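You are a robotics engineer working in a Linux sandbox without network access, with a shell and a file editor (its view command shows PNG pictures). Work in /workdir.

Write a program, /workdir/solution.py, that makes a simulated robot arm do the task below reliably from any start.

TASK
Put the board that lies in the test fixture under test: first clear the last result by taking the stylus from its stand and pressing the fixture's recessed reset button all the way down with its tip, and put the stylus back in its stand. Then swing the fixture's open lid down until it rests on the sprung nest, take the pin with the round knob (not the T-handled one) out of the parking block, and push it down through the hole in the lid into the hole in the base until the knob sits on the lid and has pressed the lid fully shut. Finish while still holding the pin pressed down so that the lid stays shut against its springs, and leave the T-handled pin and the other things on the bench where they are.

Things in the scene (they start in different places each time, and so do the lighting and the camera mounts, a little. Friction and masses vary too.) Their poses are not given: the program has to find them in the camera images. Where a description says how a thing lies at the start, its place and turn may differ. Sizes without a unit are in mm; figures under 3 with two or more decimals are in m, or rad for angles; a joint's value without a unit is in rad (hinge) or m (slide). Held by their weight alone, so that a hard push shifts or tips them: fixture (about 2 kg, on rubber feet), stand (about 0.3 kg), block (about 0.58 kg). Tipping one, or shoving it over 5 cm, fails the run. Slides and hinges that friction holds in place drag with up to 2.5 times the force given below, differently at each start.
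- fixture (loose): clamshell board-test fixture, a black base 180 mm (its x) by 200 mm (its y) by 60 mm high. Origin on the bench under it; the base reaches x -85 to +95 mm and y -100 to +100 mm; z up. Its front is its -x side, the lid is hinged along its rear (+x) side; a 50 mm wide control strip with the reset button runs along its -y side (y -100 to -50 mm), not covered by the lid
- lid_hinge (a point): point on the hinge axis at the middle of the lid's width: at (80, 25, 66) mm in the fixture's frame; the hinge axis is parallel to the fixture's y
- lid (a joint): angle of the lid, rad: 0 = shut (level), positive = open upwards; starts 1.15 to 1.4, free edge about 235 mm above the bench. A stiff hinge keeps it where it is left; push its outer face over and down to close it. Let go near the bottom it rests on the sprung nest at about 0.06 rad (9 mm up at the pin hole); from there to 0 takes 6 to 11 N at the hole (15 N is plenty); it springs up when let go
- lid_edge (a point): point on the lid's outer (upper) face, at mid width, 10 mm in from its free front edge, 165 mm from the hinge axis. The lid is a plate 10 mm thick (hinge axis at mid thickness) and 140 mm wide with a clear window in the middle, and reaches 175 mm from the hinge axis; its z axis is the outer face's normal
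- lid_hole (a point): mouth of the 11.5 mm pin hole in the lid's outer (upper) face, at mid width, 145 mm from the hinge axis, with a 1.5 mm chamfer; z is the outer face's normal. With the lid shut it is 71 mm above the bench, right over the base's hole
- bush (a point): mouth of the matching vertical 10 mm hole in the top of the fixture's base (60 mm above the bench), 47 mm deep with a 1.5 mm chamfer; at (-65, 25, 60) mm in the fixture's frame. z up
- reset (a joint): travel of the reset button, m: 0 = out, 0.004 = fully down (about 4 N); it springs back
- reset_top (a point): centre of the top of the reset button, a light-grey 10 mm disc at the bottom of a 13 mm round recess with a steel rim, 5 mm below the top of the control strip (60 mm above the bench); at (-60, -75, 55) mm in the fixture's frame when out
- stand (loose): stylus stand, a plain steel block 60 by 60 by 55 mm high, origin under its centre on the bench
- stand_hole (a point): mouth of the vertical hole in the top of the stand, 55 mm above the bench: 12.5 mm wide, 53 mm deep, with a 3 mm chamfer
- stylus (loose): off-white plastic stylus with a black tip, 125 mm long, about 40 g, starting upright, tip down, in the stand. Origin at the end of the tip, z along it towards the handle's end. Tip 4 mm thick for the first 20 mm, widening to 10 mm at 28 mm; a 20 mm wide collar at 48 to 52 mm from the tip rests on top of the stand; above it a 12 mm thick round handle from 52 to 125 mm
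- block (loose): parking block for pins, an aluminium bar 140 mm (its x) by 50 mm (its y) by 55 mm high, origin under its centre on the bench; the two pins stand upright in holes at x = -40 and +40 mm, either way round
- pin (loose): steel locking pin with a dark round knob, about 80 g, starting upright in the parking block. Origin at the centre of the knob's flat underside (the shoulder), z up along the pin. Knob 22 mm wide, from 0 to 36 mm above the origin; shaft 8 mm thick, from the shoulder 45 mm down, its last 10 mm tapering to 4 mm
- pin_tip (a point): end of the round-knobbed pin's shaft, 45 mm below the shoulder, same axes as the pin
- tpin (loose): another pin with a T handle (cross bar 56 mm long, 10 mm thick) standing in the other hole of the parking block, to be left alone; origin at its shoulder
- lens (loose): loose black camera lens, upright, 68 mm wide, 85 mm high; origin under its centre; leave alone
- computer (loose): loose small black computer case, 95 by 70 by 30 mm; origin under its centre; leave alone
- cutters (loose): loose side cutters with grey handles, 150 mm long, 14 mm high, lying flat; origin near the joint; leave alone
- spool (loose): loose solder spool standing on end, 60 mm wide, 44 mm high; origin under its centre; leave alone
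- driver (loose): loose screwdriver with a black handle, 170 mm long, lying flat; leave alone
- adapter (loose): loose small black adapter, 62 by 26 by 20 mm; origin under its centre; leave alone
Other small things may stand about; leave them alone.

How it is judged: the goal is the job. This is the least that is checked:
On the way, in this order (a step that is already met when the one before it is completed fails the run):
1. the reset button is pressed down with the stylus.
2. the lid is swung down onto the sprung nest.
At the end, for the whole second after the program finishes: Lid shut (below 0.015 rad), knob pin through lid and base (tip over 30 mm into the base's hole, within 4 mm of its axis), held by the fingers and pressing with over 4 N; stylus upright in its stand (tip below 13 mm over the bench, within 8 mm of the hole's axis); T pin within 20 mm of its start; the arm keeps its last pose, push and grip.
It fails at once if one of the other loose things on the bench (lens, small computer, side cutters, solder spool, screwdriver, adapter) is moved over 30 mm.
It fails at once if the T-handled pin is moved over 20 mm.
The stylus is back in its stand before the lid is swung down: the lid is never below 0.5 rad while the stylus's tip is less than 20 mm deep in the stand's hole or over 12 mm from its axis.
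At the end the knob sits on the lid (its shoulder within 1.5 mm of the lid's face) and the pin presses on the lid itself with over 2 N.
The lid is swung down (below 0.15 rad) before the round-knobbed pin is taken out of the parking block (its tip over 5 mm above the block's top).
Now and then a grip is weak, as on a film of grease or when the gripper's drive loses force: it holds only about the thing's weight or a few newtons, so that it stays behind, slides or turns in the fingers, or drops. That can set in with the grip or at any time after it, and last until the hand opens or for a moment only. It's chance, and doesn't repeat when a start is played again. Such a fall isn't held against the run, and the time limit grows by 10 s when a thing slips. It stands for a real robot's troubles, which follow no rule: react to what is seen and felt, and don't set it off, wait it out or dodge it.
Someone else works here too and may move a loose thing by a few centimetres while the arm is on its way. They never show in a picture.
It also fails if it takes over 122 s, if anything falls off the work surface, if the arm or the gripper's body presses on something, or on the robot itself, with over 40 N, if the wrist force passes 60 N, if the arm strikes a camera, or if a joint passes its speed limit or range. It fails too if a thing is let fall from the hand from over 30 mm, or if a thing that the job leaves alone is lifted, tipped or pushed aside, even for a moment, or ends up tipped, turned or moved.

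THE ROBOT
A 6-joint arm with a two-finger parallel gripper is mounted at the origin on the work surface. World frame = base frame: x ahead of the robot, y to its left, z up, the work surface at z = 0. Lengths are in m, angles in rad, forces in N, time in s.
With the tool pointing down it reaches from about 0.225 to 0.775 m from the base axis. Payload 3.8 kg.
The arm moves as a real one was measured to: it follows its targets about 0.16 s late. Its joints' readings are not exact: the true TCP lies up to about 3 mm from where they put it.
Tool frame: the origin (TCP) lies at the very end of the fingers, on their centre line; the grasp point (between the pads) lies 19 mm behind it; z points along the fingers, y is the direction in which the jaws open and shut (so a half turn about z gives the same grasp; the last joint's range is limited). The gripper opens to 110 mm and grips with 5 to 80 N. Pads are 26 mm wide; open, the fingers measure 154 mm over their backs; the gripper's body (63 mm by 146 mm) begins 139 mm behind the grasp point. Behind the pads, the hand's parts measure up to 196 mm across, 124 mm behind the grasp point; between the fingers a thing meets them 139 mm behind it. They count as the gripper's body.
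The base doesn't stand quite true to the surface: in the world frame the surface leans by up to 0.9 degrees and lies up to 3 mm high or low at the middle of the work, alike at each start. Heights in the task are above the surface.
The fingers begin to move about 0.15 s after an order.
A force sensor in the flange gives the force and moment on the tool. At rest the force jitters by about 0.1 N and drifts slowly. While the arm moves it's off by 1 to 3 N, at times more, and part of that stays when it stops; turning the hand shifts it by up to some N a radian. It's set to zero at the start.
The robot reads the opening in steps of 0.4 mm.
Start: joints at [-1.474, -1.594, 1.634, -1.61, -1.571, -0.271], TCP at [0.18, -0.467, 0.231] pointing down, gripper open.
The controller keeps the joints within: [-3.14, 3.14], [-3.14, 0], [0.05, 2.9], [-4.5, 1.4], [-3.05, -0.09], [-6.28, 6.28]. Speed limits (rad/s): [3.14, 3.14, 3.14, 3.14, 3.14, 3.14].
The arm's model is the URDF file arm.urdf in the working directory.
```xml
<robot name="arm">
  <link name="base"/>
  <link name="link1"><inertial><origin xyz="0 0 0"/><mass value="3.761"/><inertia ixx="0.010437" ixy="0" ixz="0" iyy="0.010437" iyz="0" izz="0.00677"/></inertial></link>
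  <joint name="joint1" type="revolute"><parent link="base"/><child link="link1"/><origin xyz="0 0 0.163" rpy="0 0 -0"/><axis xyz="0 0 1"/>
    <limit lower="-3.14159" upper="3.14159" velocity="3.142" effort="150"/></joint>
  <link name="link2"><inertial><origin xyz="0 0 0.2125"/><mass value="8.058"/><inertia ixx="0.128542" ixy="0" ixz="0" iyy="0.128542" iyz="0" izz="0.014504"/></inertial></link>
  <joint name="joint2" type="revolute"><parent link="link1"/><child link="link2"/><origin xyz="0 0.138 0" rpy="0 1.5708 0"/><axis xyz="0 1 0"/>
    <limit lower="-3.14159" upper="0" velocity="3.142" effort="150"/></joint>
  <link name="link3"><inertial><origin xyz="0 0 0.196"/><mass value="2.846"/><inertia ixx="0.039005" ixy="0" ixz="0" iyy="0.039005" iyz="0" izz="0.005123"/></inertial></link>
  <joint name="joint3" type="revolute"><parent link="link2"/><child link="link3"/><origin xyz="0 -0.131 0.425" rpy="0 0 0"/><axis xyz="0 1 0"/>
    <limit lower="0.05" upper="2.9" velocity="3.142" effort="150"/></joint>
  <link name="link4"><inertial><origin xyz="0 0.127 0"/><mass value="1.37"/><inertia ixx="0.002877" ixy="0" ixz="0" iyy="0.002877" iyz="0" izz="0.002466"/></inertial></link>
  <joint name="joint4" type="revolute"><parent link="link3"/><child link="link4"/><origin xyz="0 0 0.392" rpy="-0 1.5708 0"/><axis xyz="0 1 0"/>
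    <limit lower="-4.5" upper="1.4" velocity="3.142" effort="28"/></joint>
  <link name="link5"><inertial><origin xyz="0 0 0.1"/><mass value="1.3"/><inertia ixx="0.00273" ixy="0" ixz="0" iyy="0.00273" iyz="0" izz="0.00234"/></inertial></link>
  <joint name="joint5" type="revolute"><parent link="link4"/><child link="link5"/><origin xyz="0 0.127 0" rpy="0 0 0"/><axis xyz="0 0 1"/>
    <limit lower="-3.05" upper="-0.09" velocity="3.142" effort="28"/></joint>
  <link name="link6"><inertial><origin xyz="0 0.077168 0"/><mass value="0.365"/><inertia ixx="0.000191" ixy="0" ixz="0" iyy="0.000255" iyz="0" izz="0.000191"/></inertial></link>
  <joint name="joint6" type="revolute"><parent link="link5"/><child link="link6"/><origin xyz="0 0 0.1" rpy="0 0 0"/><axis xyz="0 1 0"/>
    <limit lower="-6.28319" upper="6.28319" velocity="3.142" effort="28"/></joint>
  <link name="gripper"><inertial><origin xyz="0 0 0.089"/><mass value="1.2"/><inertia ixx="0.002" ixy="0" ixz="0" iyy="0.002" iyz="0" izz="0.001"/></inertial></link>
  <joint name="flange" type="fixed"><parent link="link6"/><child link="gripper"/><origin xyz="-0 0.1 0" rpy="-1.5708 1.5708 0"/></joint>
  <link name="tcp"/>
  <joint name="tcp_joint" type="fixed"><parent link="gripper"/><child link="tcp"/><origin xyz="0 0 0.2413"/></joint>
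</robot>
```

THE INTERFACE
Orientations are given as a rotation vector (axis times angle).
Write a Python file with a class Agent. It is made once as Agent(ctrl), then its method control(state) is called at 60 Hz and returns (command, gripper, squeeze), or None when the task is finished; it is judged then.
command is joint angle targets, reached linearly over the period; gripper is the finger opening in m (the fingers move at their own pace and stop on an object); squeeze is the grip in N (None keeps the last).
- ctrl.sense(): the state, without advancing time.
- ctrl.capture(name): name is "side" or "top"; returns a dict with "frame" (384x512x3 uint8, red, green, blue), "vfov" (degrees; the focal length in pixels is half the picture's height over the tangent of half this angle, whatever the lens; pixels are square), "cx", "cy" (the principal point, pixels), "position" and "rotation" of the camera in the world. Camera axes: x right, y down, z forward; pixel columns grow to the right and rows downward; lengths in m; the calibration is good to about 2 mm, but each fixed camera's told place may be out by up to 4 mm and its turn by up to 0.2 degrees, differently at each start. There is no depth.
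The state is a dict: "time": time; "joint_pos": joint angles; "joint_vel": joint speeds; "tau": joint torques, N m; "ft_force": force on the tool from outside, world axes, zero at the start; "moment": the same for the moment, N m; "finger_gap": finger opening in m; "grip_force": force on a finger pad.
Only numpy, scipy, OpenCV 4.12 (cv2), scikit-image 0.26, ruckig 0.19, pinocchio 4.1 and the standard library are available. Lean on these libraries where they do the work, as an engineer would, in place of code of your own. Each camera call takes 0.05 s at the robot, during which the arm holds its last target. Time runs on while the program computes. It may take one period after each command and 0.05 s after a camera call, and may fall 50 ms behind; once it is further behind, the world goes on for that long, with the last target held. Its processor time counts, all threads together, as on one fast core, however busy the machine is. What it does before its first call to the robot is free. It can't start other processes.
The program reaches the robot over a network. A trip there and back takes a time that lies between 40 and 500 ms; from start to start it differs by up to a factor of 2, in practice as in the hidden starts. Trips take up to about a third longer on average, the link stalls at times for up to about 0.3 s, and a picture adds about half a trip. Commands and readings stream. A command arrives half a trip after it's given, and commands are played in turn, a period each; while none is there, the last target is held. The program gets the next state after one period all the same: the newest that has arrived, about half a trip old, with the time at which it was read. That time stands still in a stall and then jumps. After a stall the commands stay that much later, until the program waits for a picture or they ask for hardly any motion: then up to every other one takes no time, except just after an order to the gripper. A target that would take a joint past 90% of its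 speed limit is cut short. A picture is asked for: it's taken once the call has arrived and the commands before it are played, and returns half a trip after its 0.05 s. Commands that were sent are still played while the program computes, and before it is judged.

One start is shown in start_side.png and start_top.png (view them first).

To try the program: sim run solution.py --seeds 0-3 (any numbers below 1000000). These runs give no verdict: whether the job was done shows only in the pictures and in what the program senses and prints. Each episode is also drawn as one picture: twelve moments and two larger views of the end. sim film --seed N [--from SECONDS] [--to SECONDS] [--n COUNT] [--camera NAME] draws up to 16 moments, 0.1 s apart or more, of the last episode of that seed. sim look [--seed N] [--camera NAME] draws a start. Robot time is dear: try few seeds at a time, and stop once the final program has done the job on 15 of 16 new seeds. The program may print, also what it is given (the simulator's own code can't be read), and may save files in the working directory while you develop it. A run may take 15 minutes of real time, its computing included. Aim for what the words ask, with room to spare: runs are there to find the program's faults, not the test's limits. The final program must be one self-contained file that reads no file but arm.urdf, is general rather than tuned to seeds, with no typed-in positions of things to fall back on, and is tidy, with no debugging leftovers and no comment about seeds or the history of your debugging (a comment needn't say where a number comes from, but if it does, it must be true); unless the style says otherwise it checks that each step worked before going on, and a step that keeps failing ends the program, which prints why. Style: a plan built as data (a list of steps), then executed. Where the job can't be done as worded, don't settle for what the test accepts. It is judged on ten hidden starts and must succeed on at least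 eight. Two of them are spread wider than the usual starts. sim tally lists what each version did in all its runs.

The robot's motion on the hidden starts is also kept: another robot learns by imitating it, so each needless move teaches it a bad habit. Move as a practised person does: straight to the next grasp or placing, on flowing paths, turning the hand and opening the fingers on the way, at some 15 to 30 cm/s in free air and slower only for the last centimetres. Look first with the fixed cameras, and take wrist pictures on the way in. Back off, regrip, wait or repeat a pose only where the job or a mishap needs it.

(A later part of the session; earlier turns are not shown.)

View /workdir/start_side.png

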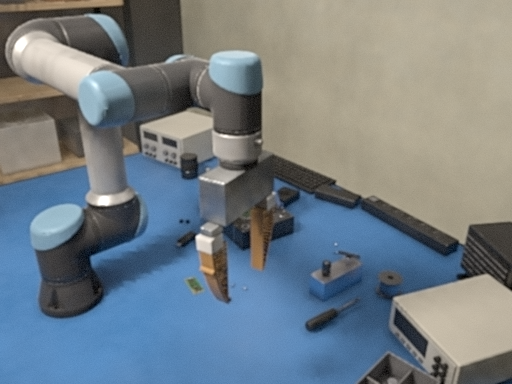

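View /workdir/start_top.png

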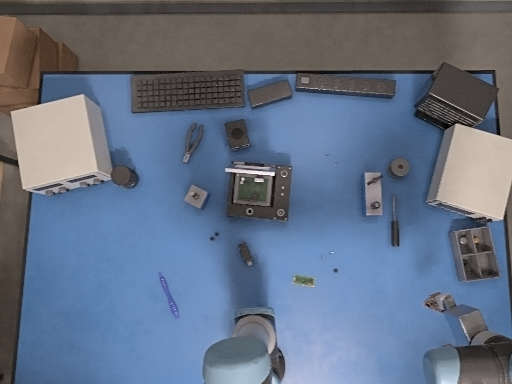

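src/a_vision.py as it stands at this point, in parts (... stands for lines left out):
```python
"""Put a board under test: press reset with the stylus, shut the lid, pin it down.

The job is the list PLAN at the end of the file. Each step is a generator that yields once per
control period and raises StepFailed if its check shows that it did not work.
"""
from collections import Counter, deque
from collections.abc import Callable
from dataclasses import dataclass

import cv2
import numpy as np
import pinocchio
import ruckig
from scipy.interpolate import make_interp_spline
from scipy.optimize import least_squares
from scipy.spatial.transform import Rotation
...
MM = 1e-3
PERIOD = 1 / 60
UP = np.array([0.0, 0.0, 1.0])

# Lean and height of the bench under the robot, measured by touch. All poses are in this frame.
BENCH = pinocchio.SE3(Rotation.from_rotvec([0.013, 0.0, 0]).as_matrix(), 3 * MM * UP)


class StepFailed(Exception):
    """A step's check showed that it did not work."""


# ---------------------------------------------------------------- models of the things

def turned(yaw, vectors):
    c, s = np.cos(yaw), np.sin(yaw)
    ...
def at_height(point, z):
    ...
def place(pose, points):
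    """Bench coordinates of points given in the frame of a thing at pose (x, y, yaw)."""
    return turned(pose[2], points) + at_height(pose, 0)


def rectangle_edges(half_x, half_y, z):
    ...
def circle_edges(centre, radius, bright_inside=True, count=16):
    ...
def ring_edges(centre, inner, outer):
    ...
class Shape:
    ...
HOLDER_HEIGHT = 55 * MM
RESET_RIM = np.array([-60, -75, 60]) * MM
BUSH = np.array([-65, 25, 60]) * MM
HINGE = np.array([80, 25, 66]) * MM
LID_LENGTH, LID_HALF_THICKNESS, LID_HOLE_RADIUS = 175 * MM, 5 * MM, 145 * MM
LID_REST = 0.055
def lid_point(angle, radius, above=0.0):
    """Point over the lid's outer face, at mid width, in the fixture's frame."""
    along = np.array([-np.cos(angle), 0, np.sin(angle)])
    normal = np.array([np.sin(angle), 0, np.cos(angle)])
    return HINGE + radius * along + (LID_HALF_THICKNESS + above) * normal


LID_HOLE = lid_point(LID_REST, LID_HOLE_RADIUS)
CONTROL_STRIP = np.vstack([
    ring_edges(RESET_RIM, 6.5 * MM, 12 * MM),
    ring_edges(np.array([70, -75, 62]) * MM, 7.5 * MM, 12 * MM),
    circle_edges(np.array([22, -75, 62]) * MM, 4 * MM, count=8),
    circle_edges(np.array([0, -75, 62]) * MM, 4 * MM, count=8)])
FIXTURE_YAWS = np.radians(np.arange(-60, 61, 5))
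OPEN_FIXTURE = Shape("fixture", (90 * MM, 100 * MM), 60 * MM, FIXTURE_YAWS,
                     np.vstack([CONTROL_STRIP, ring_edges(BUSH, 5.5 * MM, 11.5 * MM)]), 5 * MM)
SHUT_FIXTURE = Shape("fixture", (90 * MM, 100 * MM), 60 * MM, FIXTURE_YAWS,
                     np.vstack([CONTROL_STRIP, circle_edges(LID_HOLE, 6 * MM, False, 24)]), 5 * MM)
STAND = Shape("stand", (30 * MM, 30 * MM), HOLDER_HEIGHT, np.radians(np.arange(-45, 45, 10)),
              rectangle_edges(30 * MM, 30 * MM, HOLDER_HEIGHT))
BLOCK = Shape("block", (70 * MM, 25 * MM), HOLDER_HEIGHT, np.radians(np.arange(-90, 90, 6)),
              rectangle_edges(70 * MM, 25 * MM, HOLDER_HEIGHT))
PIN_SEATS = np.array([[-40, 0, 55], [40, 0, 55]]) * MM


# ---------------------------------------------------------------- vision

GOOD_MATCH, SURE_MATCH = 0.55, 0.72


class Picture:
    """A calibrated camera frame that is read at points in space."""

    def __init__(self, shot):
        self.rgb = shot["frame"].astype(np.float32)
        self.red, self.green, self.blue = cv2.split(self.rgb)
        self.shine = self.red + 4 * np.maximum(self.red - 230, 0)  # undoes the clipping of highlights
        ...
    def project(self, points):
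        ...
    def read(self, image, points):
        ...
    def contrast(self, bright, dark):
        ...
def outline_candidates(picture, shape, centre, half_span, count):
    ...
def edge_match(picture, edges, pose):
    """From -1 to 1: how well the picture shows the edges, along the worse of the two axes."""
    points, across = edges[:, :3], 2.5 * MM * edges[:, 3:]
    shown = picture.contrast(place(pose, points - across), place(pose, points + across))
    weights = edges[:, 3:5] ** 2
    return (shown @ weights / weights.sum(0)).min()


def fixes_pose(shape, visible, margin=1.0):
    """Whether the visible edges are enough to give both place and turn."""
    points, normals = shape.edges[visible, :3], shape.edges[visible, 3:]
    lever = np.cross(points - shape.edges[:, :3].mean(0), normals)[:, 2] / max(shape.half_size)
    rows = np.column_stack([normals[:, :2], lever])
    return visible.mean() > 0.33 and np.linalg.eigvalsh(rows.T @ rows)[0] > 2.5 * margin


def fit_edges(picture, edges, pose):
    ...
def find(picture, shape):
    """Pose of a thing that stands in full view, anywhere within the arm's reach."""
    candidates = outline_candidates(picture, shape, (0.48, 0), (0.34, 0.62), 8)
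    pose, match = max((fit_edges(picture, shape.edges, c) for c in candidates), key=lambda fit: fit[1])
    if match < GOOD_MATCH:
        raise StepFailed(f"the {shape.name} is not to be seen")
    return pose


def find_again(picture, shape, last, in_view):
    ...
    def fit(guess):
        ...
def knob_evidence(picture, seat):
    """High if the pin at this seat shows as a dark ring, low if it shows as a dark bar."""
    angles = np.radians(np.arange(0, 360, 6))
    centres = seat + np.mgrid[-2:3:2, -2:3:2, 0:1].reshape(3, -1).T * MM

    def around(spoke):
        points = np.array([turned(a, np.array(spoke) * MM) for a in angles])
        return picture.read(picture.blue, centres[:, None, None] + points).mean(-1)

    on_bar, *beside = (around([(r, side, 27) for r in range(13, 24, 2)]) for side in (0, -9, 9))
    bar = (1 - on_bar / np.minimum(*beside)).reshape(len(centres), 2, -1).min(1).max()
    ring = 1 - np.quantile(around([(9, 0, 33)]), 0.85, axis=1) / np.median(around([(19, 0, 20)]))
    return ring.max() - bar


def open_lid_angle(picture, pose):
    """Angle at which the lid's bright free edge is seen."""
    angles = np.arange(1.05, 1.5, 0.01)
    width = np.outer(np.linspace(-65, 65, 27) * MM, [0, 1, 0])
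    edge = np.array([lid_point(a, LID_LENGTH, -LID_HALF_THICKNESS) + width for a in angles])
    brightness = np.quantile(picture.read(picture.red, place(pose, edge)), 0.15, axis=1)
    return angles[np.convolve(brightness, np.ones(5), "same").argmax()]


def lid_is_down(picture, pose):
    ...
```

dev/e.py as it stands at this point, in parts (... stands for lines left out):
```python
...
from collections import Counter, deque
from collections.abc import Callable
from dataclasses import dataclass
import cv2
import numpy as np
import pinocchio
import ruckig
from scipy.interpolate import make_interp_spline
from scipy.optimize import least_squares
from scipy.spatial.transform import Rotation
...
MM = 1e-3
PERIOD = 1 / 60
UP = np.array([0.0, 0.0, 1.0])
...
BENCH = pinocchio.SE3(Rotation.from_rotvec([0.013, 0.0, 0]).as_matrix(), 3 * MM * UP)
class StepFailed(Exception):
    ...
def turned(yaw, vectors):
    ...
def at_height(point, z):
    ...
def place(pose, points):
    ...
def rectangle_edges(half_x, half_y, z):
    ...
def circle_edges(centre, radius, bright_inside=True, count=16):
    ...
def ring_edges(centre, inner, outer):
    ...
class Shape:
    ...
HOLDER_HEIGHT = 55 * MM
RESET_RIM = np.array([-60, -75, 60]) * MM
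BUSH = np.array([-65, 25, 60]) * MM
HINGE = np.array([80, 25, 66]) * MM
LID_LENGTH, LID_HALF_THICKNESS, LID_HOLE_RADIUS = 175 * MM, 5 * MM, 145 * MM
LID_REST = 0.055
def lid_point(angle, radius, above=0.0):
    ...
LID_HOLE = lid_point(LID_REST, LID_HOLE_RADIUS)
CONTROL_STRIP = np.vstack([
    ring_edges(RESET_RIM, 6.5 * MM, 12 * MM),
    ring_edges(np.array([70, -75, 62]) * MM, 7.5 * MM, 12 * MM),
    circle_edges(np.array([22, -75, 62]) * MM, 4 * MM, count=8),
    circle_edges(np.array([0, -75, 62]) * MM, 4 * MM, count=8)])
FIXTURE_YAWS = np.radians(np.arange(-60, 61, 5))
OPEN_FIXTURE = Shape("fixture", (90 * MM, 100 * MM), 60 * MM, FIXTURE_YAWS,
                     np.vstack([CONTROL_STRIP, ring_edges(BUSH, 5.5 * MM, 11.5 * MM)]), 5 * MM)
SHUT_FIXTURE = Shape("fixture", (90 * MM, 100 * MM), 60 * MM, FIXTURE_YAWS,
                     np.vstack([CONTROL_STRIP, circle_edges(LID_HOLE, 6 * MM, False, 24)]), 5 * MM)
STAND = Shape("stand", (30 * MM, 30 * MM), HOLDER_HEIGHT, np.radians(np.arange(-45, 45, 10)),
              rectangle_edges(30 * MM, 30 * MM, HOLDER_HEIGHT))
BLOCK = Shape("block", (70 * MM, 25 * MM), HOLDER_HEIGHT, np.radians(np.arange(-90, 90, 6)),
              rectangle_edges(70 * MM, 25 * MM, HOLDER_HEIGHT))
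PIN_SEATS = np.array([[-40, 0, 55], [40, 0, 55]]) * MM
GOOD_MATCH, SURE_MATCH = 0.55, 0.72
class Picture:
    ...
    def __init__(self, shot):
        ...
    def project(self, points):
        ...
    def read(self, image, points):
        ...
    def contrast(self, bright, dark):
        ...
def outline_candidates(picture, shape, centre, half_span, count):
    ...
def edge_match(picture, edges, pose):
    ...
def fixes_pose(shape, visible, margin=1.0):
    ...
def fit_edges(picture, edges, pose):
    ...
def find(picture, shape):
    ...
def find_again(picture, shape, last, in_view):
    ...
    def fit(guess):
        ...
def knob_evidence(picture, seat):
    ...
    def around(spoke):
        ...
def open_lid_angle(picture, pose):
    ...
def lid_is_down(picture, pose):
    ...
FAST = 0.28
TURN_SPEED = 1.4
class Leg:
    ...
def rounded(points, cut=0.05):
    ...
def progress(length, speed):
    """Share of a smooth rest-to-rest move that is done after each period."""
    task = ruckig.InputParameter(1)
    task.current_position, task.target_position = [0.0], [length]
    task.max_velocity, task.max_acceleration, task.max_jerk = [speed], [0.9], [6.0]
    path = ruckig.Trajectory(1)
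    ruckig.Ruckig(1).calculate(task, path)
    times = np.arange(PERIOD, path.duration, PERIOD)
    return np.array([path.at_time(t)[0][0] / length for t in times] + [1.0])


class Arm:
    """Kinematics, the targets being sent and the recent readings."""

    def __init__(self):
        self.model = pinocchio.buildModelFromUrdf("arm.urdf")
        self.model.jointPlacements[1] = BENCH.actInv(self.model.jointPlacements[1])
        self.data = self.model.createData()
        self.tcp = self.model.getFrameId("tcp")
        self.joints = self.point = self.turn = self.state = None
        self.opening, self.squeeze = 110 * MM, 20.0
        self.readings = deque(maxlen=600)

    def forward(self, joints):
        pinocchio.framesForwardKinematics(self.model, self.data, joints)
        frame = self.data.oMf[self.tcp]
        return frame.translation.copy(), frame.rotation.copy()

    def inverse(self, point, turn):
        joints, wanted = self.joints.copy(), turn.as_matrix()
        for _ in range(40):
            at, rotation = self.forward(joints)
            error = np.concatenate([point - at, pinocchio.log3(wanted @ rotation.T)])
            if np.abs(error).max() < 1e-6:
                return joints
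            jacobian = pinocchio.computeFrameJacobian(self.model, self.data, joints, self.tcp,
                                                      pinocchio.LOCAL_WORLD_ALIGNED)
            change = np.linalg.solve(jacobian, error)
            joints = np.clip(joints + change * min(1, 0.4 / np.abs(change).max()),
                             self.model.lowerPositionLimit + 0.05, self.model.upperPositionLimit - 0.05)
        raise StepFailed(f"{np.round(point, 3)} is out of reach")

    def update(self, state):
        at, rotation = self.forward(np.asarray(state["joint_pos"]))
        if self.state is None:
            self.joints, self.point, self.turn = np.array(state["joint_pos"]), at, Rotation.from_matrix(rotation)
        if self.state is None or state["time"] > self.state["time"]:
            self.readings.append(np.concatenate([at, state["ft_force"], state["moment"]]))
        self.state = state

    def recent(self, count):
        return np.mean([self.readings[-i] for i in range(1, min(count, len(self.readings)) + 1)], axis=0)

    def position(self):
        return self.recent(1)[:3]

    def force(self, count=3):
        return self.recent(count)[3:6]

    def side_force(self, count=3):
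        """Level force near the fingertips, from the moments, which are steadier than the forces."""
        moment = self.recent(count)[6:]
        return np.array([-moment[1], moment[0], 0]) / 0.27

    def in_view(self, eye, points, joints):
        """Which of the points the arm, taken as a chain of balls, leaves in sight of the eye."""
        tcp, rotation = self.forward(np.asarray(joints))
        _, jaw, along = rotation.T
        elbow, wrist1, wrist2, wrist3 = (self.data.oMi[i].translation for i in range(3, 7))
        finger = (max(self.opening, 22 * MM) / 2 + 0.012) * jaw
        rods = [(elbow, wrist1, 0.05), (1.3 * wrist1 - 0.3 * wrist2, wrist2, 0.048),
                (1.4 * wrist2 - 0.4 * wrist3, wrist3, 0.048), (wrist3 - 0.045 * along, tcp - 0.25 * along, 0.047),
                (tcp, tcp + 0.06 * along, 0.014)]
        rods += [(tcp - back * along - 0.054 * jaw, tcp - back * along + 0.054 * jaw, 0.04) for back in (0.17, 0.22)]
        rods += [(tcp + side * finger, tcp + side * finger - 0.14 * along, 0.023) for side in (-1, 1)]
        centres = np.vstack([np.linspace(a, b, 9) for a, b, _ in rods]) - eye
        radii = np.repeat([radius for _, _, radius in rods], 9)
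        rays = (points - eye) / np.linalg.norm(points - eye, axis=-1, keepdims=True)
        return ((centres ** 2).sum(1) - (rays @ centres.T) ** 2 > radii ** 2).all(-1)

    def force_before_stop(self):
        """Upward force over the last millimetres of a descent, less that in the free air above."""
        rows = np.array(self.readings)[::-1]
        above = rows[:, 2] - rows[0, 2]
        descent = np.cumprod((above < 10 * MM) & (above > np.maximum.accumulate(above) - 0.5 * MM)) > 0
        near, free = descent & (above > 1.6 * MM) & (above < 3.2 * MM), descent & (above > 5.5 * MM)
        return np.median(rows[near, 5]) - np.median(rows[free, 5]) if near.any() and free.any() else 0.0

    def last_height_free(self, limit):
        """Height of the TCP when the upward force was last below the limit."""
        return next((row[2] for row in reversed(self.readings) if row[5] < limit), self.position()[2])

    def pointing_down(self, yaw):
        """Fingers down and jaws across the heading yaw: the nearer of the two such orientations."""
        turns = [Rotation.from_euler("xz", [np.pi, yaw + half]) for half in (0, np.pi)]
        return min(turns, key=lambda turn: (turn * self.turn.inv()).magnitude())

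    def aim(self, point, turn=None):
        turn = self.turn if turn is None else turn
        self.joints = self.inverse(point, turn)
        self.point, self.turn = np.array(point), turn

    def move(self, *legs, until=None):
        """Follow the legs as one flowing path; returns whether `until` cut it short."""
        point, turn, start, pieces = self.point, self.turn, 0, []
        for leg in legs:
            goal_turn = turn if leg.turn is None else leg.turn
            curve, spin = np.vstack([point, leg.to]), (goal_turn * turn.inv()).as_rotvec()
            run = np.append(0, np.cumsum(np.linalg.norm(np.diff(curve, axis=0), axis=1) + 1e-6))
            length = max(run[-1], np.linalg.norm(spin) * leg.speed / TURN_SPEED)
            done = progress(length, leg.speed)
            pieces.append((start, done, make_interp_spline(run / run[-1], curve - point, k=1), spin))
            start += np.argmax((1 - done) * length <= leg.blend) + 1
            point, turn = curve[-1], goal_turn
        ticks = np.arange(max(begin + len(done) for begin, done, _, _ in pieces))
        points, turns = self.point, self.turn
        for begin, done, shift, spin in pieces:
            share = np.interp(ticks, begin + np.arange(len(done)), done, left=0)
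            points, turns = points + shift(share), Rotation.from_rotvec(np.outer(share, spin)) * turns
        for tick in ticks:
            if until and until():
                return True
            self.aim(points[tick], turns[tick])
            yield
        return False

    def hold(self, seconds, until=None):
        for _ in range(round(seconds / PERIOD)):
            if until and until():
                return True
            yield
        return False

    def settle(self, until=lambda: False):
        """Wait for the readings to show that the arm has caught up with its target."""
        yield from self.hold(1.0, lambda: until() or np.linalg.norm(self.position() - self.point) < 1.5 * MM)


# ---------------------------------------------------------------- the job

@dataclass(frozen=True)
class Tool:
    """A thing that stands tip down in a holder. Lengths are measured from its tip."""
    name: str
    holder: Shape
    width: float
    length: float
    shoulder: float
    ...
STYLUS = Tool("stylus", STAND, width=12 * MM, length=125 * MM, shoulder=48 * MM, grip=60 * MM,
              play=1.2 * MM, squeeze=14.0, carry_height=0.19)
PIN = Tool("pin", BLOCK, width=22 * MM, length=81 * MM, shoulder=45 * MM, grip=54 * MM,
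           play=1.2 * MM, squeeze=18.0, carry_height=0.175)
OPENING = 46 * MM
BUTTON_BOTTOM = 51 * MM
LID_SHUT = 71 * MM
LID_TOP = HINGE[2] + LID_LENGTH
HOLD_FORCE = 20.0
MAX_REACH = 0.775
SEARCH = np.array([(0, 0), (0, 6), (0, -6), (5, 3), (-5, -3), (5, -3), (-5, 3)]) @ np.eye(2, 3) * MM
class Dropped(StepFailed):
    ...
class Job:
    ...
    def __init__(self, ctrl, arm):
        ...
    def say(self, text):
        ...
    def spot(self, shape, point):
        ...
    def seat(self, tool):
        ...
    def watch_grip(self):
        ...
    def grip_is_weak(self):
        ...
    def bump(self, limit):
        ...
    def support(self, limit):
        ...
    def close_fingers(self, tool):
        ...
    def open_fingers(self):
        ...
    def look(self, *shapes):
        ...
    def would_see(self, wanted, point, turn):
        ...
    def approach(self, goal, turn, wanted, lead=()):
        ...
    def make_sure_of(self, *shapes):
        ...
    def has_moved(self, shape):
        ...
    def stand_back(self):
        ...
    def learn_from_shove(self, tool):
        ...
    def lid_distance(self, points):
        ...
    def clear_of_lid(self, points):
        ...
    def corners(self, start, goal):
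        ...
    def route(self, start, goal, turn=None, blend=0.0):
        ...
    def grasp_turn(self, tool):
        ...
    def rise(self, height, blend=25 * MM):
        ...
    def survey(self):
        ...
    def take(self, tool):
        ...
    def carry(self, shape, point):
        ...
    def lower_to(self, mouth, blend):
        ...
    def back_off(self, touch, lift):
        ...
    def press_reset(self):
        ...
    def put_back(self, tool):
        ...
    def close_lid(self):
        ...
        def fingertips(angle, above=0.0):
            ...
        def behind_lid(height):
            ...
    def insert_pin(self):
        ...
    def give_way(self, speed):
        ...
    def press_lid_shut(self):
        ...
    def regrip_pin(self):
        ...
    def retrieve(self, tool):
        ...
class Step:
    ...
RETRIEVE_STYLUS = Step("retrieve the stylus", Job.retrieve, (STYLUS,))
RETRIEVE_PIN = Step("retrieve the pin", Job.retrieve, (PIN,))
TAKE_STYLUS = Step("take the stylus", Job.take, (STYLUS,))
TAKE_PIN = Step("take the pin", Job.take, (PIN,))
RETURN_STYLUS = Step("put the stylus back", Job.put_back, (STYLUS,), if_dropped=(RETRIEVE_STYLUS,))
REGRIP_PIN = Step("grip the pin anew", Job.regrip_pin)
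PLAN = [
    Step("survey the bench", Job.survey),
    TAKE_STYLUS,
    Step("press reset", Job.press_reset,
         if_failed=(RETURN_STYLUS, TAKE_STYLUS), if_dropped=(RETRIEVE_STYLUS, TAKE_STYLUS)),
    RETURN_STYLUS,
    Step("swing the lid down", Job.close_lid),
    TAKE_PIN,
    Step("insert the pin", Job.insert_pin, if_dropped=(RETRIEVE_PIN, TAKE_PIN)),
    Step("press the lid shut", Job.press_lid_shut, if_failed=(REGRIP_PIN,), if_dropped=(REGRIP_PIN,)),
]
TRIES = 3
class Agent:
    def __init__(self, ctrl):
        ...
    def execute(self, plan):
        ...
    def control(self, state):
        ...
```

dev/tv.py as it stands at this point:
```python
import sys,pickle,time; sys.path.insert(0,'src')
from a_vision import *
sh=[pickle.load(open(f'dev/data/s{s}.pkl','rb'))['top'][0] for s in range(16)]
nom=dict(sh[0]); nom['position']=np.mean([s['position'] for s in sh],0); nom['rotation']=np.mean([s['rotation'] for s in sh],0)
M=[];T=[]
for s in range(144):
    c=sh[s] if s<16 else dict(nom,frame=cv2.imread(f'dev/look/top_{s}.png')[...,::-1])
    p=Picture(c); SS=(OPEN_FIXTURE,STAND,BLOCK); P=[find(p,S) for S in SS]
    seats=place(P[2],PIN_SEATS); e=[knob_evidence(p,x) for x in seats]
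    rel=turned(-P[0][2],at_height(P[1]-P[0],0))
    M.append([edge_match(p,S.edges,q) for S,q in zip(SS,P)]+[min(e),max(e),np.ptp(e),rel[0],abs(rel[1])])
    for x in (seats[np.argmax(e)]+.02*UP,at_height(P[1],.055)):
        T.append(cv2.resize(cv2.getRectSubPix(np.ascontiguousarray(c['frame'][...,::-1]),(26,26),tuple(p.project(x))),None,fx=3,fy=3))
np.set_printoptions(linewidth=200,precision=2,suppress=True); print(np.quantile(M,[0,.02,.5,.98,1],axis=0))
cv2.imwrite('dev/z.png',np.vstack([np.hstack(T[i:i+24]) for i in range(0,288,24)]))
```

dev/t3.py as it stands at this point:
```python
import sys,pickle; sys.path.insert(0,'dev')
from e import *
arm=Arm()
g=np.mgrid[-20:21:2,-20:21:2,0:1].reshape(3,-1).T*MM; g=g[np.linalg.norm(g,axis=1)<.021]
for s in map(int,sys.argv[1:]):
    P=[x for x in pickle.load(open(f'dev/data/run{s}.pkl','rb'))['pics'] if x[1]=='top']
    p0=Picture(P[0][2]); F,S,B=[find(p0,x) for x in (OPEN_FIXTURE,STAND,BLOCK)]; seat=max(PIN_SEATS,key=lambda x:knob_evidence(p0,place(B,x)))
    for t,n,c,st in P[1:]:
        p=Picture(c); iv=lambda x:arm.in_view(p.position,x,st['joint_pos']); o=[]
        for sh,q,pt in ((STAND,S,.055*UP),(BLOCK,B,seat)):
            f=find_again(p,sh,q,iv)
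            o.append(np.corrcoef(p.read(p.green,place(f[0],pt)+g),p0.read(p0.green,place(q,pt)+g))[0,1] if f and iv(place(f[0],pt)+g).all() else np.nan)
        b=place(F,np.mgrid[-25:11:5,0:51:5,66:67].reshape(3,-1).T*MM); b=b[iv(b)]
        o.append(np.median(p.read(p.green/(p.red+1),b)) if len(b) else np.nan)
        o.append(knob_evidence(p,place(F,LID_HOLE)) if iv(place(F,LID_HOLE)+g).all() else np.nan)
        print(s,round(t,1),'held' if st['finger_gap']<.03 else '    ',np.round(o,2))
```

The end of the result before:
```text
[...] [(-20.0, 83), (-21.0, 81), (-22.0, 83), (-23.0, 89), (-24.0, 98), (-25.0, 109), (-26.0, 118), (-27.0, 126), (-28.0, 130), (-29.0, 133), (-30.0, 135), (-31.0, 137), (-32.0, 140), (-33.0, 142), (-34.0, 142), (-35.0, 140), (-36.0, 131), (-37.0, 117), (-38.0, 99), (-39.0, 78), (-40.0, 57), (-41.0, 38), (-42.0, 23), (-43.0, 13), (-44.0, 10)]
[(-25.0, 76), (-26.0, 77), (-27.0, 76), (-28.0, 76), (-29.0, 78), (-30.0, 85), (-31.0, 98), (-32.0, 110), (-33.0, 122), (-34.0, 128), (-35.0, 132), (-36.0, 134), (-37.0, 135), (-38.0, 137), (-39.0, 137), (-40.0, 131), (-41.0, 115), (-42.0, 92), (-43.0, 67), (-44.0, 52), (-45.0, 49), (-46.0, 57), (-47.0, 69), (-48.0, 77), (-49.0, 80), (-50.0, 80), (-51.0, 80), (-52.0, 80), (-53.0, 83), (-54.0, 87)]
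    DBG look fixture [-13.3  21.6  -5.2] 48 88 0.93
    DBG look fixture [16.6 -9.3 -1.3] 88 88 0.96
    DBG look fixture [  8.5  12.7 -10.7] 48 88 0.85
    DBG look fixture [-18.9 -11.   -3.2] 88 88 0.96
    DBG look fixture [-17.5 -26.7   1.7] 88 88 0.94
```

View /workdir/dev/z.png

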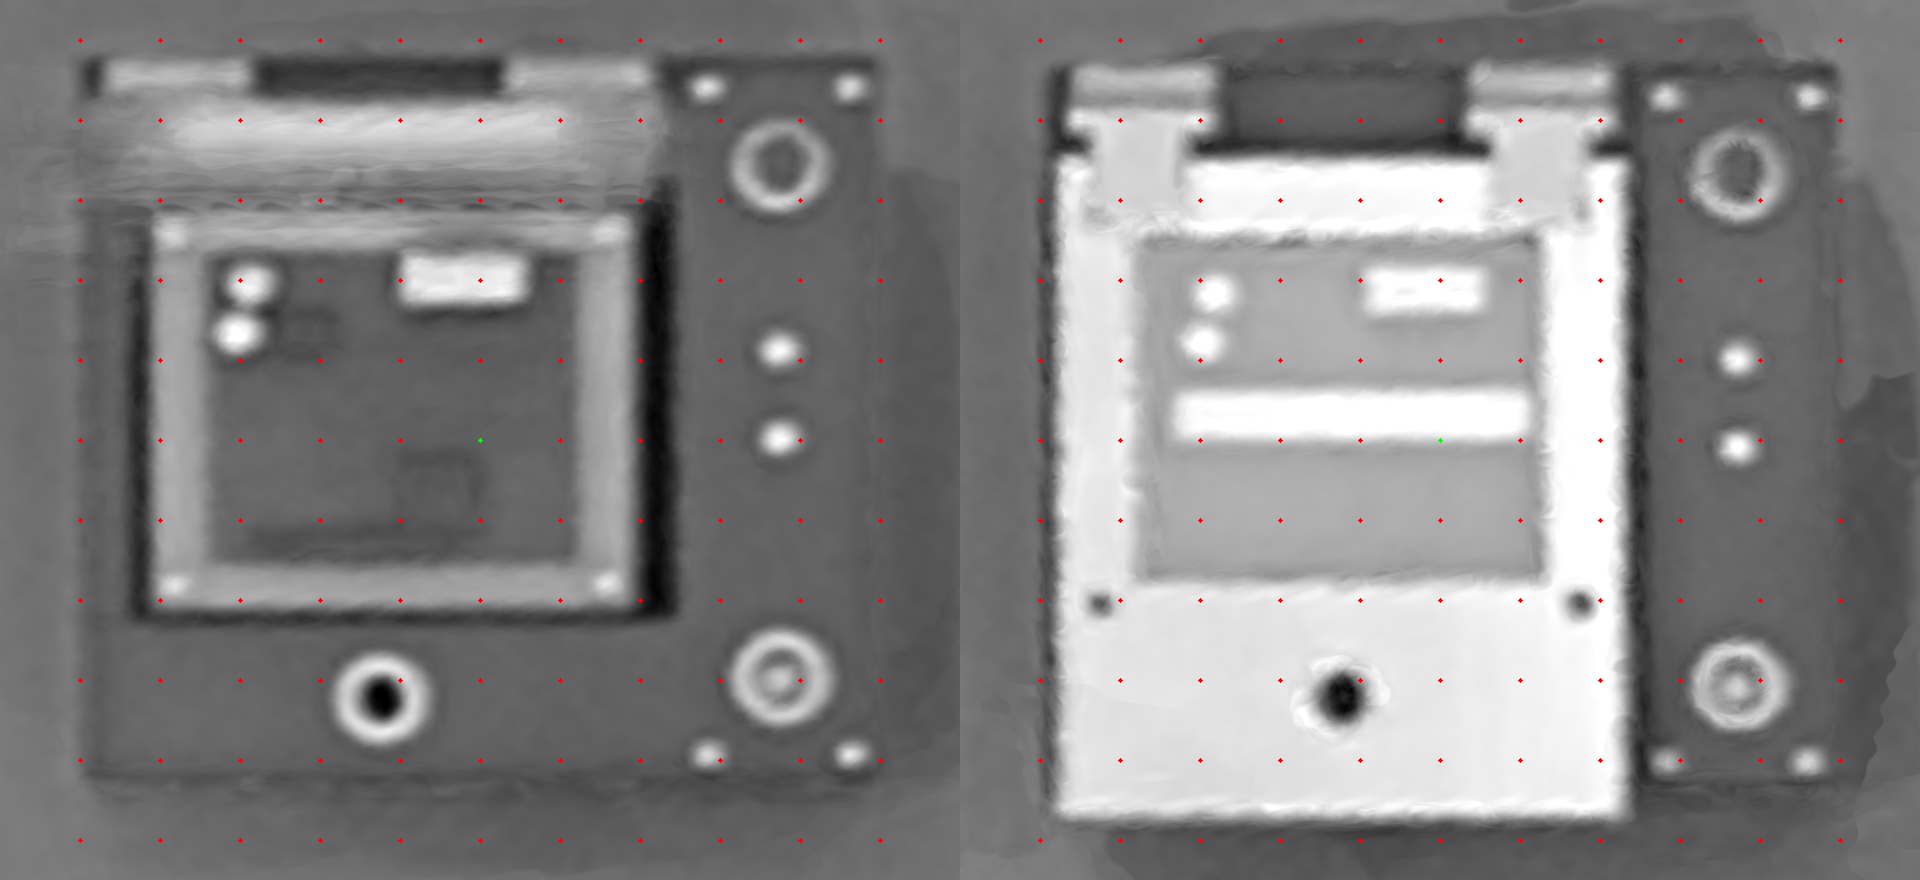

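```bash
cd /workdir; cat > src/a_vision.py <<'E'
"""Put a board under test: press reset with the stylus, shut the lid, pin it down.

The job is the list PLAN near the end of the file. Each step's action is a generator that yields
once per control period and raises StepFailed if its check shows that it did not work.
"""
from collections import Counter, deque
from collections.abc import Callable
from dataclasses import dataclass

import cv2
import numpy as np
import pinocchio
import ruckig
from scipy.interpolate import make_interp_spline
from scipy.optimize import least_squares
from scipy.spatial.transform import Rotation

cv2.setNumThreads(1)

MM = 1e-3
PERIOD = 1 / 60
UP = np.array([0.0, 0.0, 1.0])

# Calibration of the cell, measured by touch: the lean and height of the bench in the robot's base
# frame, and the top camera's scale. All poses below are in the bench's frame.
BENCH = pinocchio.SE3(Rotation.from_rotvec([0.013, 0, 0]).as_matrix(), 3 * MM * UP)
FOCAL_SCALE = 0.9965


class StepFailed(Exception):
    """A step's check showed that it did not work."""


class GripLost(StepFailed):
    """The fingers no longer hold the tool."""


def turned(yaw, vectors):
    c, s = np.cos(yaw), np.sin(yaw)
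    return np.asarray(vectors) @ np.array([[c, s, 0], [-s, c, 0], [0, 0, 1]])


def at_height(point, z):
    return np.array([point[0], point[1], z])


def level_distance(a, b=(0, 0)):
    return np.hypot(a[0] - b[0], a[1] - b[1])


def place(pose, points):
    """Bench coordinates of points given in the frame of a thing at pose (x, y, yaw)."""
    return turned(pose[2], points) + at_height(pose, 0)


def unplace(pose, points):
    return turned(-pose[2], points - at_height(pose, 0))


# ---------------------------------------------------------------- models of the things
# An edge sample is a row of six numbers: a point, and the direction from bright to dark there.

def line_edges(start, end, spacing=4):
    """Edge samples along a line given in mm, with the bright side on its left."""
    start, end = np.array(start, float), np.array(end, float)
    length = np.linalg.norm(end - start)
    points = np.linspace(start, end, round(length / spacing) + 1)[1:-1] * MM
    return np.hstack([points, np.tile(np.cross(end - start, UP) / length, (len(points), 1))])


def outline_edges(corners, spacing=4):
    return np.vstack([line_edges(a, b, spacing) for a, b in zip(corners, corners[1:])])


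def rectangle_edges(x0, x1, half_width, z):
    return outline_edges([(x0, -half_width, z), (x1, -half_width, z), (x1, half_width, z),
                          (x0, half_width, z), (x0, -half_width, z)])


def disc_edges(centre, radius, count):
    angles = np.linspace(0, 2 * np.pi, count, endpoint=False)
    outward = np.column_stack([np.cos(angles), np.sin(angles), np.zeros(count)])
    return np.hstack([(centre + radius * outward) * MM, outward])


def dark(edges):
    return edges * [1, 1, 1, -1, -1, -1]


def ring_edges(centre, inner, outer):
    return np.vstack([disc_edges(centre, outer, 16), dark(disc_edges(centre, inner, 8))])


@dataclass(frozen=True, eq=False)
class Shape:
    """A thing's edges as seen from above in one colour channel, and the turns to try (degrees)."""
    name: str
    edges: np.ndarray
    yaws: range
    channel: str = "red"


@dataclass(frozen=True, eq=False)
class Tool:
    """A thing that stands tip down in a holder. Lengths are measured from its tip."""
    name: str
    holder: Shape
    lying: Shape  # on its side, with the tip at the origin and the head along x
    width: float
    length: float
    shoulder: float  # what rests on the holder
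    grip: float  # where the TCP goes when it stands
    lying_grip: float  # and when it lies
    squeeze: float
    carry_height: float  # of the TCP: the tip clears the fixture however far the tool slides


HOLDER_HEIGHT = 55 * MM
HOLE_PLAY = 1.2 * MM
PIN_SEATS = np.array([[-40, 0, 55], [40, 0, 55]]) * MM
RESET_RIM = np.array([-60, -75, 60]) * MM
BUTTON_BOTTOM = 51 * MM
BUSH = np.array([-65, 25, 60]) * MM
HINGE = np.array([80, 25, 66]) * MM
LID_LENGTH, LID_HALF_WIDTH, LID_HALF_THICKNESS = 175 * MM, 70 * MM, 5 * MM
LID_REST = 0.055
LID_SHUT = HINGE[2] + LID_HALF_THICKNESS
LID_TOP = HINGE[2] + LID_LENGTH


def lid_point(angle, radius, above=0.0):
    """Point over the lid's outer face, at mid width, in the fixture's frame."""
    along = np.array([-np.cos(angle), 0, np.sin(angle)])
    normal = np.array([np.sin(angle), 0, np.cos(angle)])
    return HINGE + radius * along + (LID_HALF_THICKNESS + above) * normal


LID_HOLE = lid_point(LID_REST, 145 * MM)
STRIP_EDGES = np.vstack([
    ring_edges(RESET_RIM / MM, 6.5, 12), ring_edges((68.5, -75, 62), 7.5, 12),
    *(disc_edges((x, -75, 62), 4, 8) for x in (0, 22)),
    *(disc_edges((x, y, 61), 3, 4) for x in (-79, 88) for y in (-57, -93))])
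NEST_EDGES = np.vstack([
    outline_edges([(35, 82, 60), (-42, 82, 60), (-42, -38.5, 60), (35, -38.5, 60)], 10),
    dark(outline_edges([(20, 68.5, 60), (-31, 68.5, 60), (-31, -24.5, 60), (35, -24.5, 60)], 10))])
LID_EDGES = np.vstack([
    outline_edges([(70, -45, 72), (70, -10, 72)], 18), outline_edges([(70, -5, 72), (70, 55, 72)], 6),
    outline_edges([(70, 95, 72), (-94.5, 95, 80), (-94.5, -45, 80), (70, -45, 72)], 12),
    dark(disc_edges(LID_HOLE / MM, 6, 24))])

OPEN_FIXTURE = Shape("fixture", np.vstack([STRIP_EDGES, NEST_EDGES, ring_edges(BUSH / MM, 5.5, 11.5)]),
                     range(-48, 49, 3))
SHUT_FIXTURE = Shape("fixture", np.vstack([STRIP_EDGES, LID_EDGES]), OPEN_FIXTURE.yaws)
STAND = Shape("stand", rectangle_edges(-30, 30, 30, 55), range(-45, 45, 10))
BLOCK = Shape("block", rectangle_edges(-70, 70, 25, 55), range(-90, 90, 5))

STYLUS = Tool("stylus", STAND,
              Shape("stylus", np.vstack([rectangle_edges(54, 125, 6, 8), rectangle_edges(22, 46, 5, 11)]), range(0, 360, 4)),
              width=12 * MM, length=125 * MM, shoulder=48 * MM, grip=60 * MM, lying_grip=74 * MM,
              squeeze=14.0, carry_height=0.19)
PIN = Tool("pin", BLOCK,
           Shape("pin", dark(np.vstack([rectangle_edges(45, 81, 11, 11)])), range(0, 360, 6), "blue"),
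           width=22 * MM, length=81 * MM, shoulder=45 * MM, grip=55 * MM, lying_grip=61 * MM,
           squeeze=18.0, carry_height=0.175)


# ---------------------------------------------------------------- vision

FAIR_MATCH, SURE_MATCH = 0.5, 0.68


class Picture:
    """A calibrated camera frame that is read at points in space."""

    def __init__(self, shot):
        self.red, _, self.blue = cv2.split(shot["frame"].astype(np.float32))
        # Highlights are stretched, so that shining metal stands out from glare on the bench.
        self.stretched = {name: image + 4 * np.maximum(image - 230, 0)
                          for name, image in (("red", self.red), ("blue", self.blue))}
        self.position = BENCH.actInv(np.asarray(shot["position"], float))
        self.rotation = BENCH.rotation.T @ Rotation.from_rotvec(shot["rotation"]).as_matrix()
        self.focal = FOCAL_SCALE * len(self.red) / 2 / np.tan(np.radians(shot["vfov"]) / 2)
        self.centre = np.array([shot["cx"], shot["cy"]])

    def project(self, points):
        local = (points - self.position) @ self.rotation
        return local[..., :2] / local[..., 2:] * self.focal + self.centre

    def read(self, image, points):
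        pixels = self.project(points).astype(np.float32)
        values = cv2.remap(image, pixels.reshape(-1, pixels.shape[-2], 2), None, cv2.INTER_CUBIC,
                           borderMode=cv2.BORDER_REPLICATE)
        return values.reshape(pixels.shape[:-1])

    def contrast(self, channel, points, across):
        """From -1 to 1: how clearly it gets darker at the points in the direction `across`."""
        a, b = (self.read(self.stretched[channel], points + side * across) for side in (-2.5 * MM, 2.5 * MM))
        return np.tanh(8 * (a - b) / (np.abs(a + b) + 20))


def candidates(picture, shape, centre, half_span, yaws, count, in_view=None):
    """Rough poses at which the picture's edges agree best with the shape's."""
    step = 3 * MM
    axes = [c + np.arange(-h, h, step) for c, h in zip(centre, half_span)]
    grid = np.stack(np.meshgrid(*axes, [shape.edges[:, 2].mean()], indexing="ij"), -1)[:, :, 0]
    slopes = [picture.contrast(shape.channel, grid, axis) * (in_view(grid) if in_view else True)
              for axis in np.eye(2, 3)]
    reach = int(np.linalg.norm(shape.edges[:, :2], axis=1).max() / step) + 1
    scores = []
    for yaw in yaws:
        cells = np.rint(turned(yaw, shape.edges[:, :3]) / step).astype(int) + reach
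        kernels = np.zeros((2 * reach + 1, 2 * reach + 1, 3), np.float32)
        np.add.at(kernels, (cells[:, 0], cells[:, 1]), turned(yaw, shape.edges[:, 3:]))
        scores.append(sum(cv2.filter2D(slope, -1, kernel, borderType=cv2.BORDER_CONSTANT)
                          for slope, kernel in zip(slopes, cv2.split(kernels))))
    scores = np.array(scores)
    best = scores.max(0)
    for _ in range(count):
        i, j = np.unravel_index(best.argmax(), best.shape)
        yield np.array([*grid[i, j, :2], yaws[scores[:, i, j].argmax()]])
        cv2.circle(best, (int(j), int(i)), 4, 0.0, -1)


def edge_match(picture, shape, pose, visible=slice(None)):
    """From -1 to 1: how well the picture shows the edges, along the worse of the two axes."""
    points, normals = np.hsplit(shape.edges[visible], 2)
    shown = picture.contrast(shape.channel, place(pose, points), turned(pose[2], normals))
    weights = normals[:, :2] ** 2
    return (shown @ weights / weights.sum(0)).min()


def fit_edges(picture, shape, pose, visible=slice(None)):
    """Refine a pose to a fraction of a pixel on the shape's visible edges."""
    points, normals = np.hsplit(shape.edges[visible], 2)
    offsets, unit = np.linspace(-4, 4, 33) * MM, np.array([MM, MM, 0.02])
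    probes = points[:, None] + offsets[:, None] * normals[:, None]
    for _ in range(4):
        fall = -np.gradient(picture.read(getattr(picture, shape.channel), place(pose, probes)), axis=1)
        peak = np.maximum(fall - 0.5 * fall.max(1, keepdims=True), 0) + 1e-9
        found = place(pose, points + (peak @ offsets / peak.sum(1))[:, None] * normals)
        across = turned(pose[2], normals)
        pose = pose + unit * least_squares(
            lambda change: ((place(pose + unit * change, points) - found) * across).sum(1) / MM,
            np.zeros(3), loss="soft_l1", f_scale=0.7, xtol=1e-2, ftol=1e-3).x
    return pose


def fixes_pose(shape, visible, margin=1.0):
    """Whether the visible edges are enough to give both place and turn."""
    points, normals = np.hsplit(shape.edges, 2)
    levers = points - points.mean(0)
    rows = np.column_stack([normals[:, :2], np.cross(levers, normals)[:, 2] / np.abs(levers).max()])[visible]
    return visible.mean() > 0.25 * margin and np.linalg.eigvalsh(rows.T @ rows)[0] > 2 * margin


def find(picture, shape):
    """Pose of a thing that stands in full view, anywhere within the arm's reach."""
    guesses = candidates(picture, shape, (0.5, 0), (0.33, 0.6), np.radians(shape.yaws), 6)
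    pose = max((fit_edges(picture, shape, guess) for guess in guesses),
               key=lambda pose: edge_match(picture, shape, pose))
    if edge_match(picture, shape, pose) < FAIR_MATCH:
        raise StepFailed(f"the {shape.name} is not to be seen")
    return pose


def find_again(picture, shape, last, in_view):
    """Pose of a partly hidden thing at or near its last pose and the edges that show, or None."""
    def fit(guess):
        visible = in_view(place(guess, shape.edges[:, :3]))
        if not fixes_pose(shape, visible):
            return -1.0, guess, visible
        pose = fit_edges(picture, shape, guess, visible)
        return edge_match(picture, shape, pose, visible), pose, visible

    fits = [fit(last)]
    if fits[0][0] < 0.85:
        span = np.abs(shape.edges[:, :2]).max() + 0.09
        yaws = last[2] + np.radians(shape.yaws.step * np.arange(-4, 5))
        fits += map(fit, candidates(picture, shape, last[:2], (span, span), yaws, 3, in_view))
    match, pose, visible = max(fits, key=lambda f: f[0])
    return (pose, visible) if match > (FAIR_MATCH if visible.mean() > 0.9 else SURE_MATCH) else None


def knob_evidence(picture, seat):
    """High if the pin at this seat shows as a dark ring, low if it shows as a dark bar."""
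    angles = np.radians(np.arange(0, 360, 6))
    centres = seat + np.mgrid[-2:3:2, -2:3:2, 0:1].reshape(3, -1).T * MM

    def around(spoke):
        points = np.array([turned(a, np.array(spoke) * MM) for a in angles])
        return picture.read(picture.blue, centres[:, None, None] + points).mean(-1)

    on_bar, *beside = (around([(r, side, 27) for r in range(13, 24, 2)]) for side in (0, -9, 9))
    bar = (1 - on_bar / np.minimum(*beside)).reshape(len(centres), 2, -1).min(1).max()
    ring = 1 - np.quantile(around([(9, 0, 33)]), 0.85, axis=1) / np.median(around([(19, 0, 20)]))
    return ring.max() - bar


def open_lid_angle(picture, pose):
    """Angle at which the lid's bright free edge is seen."""
    angles = np.arange(1.05, 1.5, 0.01)
    width = np.outer(np.linspace(-65, 65, 27) * MM, [0, 1, 0])
    edge = np.array([lid_point(a, LID_LENGTH, -LID_HALF_THICKNESS) + width for a in angles])
    brightness = np.quantile(picture.read(picture.red, place(pose, edge)), 0.15, axis=1)
    return angles[np.convolve(brightness, np.ones(5), "same").argmax()]


def likeness(picture, seat, other_picture, other_seat, tool):
    """Correlation of two pictures over the place where the tool shows when it stands in a seat."""
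    column = np.mgrid[-10:11:4, -10:11:4, 0:(tool.length - tool.shoulder) / MM:6j].reshape(3, -1).T * MM
    return np.corrcoef(picture.read(picture.red, seat + column),
                       other_picture.read(other_picture.red, other_seat + column))[0, 1]
E
python3 - <<'E'
s=open('src/a_vision.py').read()
s=s.replace("outline_edges([(70, -45, 72), (70, -10, 72)], 18), outline_edges([(70, -5, 72), (70, 55, 72)], 6),","line_edges((70, -5, 72), (70, 55, 72), 6),")
open('src/a_vision.py','w').write(s)
s=open('dev/tv.py').read()
s=s.replace("edge_match(p,S.edges,q)","edge_match(p,S,q)").replace("p=Picture(c);","t=time.process_time(); p=Picture(c);").replace("abs(rel[1])]","abs(rel[1]),time.process_time()-t]")
open('dev/tv.py','w').write(s)
E
python3 dev/tv.py; cat src/[ab]_*.py > dev/e.py
cat > dev/t3.py <<'E'
import sys,pickle,time; sys.path.insert(0,'dev')
from e import *
arm=Arm(); N={}
for s in map(int,sys.argv[1:]):
    P=[x for x in pickle.load(open(f'dev/data/run{s}.pkl','rb'))['pics'] if x[1]=='top']
    p0=Picture(P[0][2]); F,S,B=[find(p0,x) for x in (OPEN_FIXTURE,STAND,BLOCK)]; seat=max(PIN_SEATS,key=lambda x:knob_evidence(p0,place(B,x))); o=[]
    for t,n,c,st in P[1:]:
        p=Picture(c); iv=lambda x:arm.in_view(p.position,x,st['joint_pos'])
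        for T,q,pt in ((STYLUS,S,.055*UP),(PIN,B,seat)):
            f=find_again(p,T.holder,q,iv)
            if f and f[1].all(): N.setdefault((T.name,bool(abs(st['finger_gap']-T.width+.003)<.004)),[]).append(likeness(p,place(f[0],pt),p0,place(q,pt),T))
        w=''
        for k,sh in zip('OS',(OPEN_FIXTURE,SHUT_FIXTURE)):
            f=find_again(p,sh,F,iv)
            if f: w+='%s%.1f/%.2f'%(k,level_distance(place(f[0],RESET_RIM),place(F,RESET_RIM))*1e3,edge_match(p,sh,*f))
        o.append(w or '-%.2f'%iv(place(F,OPEN_FIXTURE.edges[:,:3])).mean())
    print(s,*o)
for k,v in N.items(): print(k,np.round(np.quantile(v,[0,.1,.9,1]),2))
E
python3 dev/t3.py $(seq 0 15)
```

```text
[[ 0.77  0.84  0.73 -0.81  0.2   0.39 -0.32  0.14  0.61]
 [ 0.8   0.87  0.83 -0.69  0.22  0.45 -0.26  0.16  0.61]
 [ 0.93  0.95  0.93 -0.4   0.34  0.75 -0.07  0.28  0.66]
 [ 0.97  0.99  0.97 -0.17  0.45  1.07  0.16  0.44  0.73]
 [ 0.99  1.    0.97 -0.1   0.47  1.26  0.2   0.47  0.73]]
0 O0.0/0.94 O0.4/0.92 O0.2/0.93 O0.1/0.98 S0.6/0.99 O0.5/0.96S0.7/0.96
1 O0.1/0.94S0.8/0.56 O0.0/0.95S0.1/0.95 O1.1/0.97S0.8/0.92 O0.0/0.95S0.4/0.80 S0.2/0.96 O0.1/0.94S0.1/0.94
2 O0.3/0.93 O0.0/0.93 O0.3/0.93 O0.5/0.92S0.4/0.87 O0.0/0.94S0.5/0.55 O19.3/0.95 O19.1/0.96S19.0/0.55 S19.0/0.71 O19.0/0.97 O19.4/0.55S19.2/0.96 S18.8/0.96
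3 O0.0/0.96S0.5/0.51 O25.3/0.96 O25.2/0.96 O25.1/0.98 O26.2/0.55S25.2/0.97 O25.1/0.93S25.0/0.93
4 O0.0/0.91S1.2/0.68 O0.2/0.96S3.5/0.69 O0.1/0.93 O0.4/0.97 S0.3/0.96 S0.1/0.94 S0.1/0.95 O0.4/0.82S0.1/0.96
5 O0.0/0.92S0.8/0.51 O0.0/0.96 O0.1/0.97 O0.1/0.93 S0.2/0.96 S0.1/0.93 S0.1/0.94 O0.1/0.94S0.1/0.94
6 O0.1/0.94S0.5/0.56 O0.1/0.92S0.7/0.55 O0.1/0.92S0.4/0.54 O0.2/0.92 O0.3/0.95 -0.26 O0.3/0.82S0.1/0.94 S0.3/0.97 S0.2/0.96 O0.3/0.77S0.1/0.94
7 O0.1/0.97S0.8/0.58 O0.1/0.96S0.1/0.76 O0.0/0.97S0.8/0.58 O0.1/0.94S15.2/0.71 S0.4/0.96 S0.3/0.97 S0.4/0.96 O0.1/0.93S0.1/0.93
8 O0.3/0.91S0.4/0.54 O0.4/0.90 O16.0/0.92 O16.0/0.94S16.2/0.54 O16.0/0.89 O16.1/0.54S15.6/0.97 O15.6/0.94S15.5/0.95
9 O0.4/0.96S0.4/0.50 O0.5/0.89 -0.40 O21.9/0.93 O21.9/0.93 O22.0/0.92 O21.4/0.56S22.0/0.95 O22.0/0.83S21.9/0.97
10 O0.0/0.93S0.5/0.50 O0.2/0.95 O0.0/0.92 O0.3/0.95 S0.2/0.95 O0.2/0.90S0.2/0.94
11 O0.4/0.94S0.6/0.52 O0.5/0.92 O0.4/0.95S0.6/0.52 O0.4/0.95 O0.7/0.52S0.5/0.94 O0.8/0.88S0.8/0.92
12 O0.2/0.92 O0.1/0.93 O0.3/0.92 O0.2/0.96S0.1/0.96 O0.0/0.61S0.3/0.98 O0.1/0.88S0.2/0.97
13 O0.0/0.96S0.3/0.57 O31.8/0.93 O32.1/0.93S32.2/0.54 O31.9/0.94 O32.1/0.93S32.4/0.54 O32.0/0.91 S32.1/0.98 O32.5/0.82S32.3/0.98
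14 O0.0/0.96S0.2/0.56 O0.1/0.95 O0.0/0.96S0.2/0.57 O0.3/0.95 S1.8/0.96 S0.4/0.98
15 O0.2/0.93S0.7/0.57 O0.3/0.90 O0.2/0.93S0.8/0.58 O0.2/0.91 S0.4/0.95 O0.3/0.92S0.3/0.93
('pin', False) [0.78 0.87 1.   1.  ]
('stylus', True) [0.1  0.31 0.71 0.72]
('stylus', False) [0.49 0.85 0.95 0.97]
('pin', True) [-0.27 -0.15  0.39  0.47]
```

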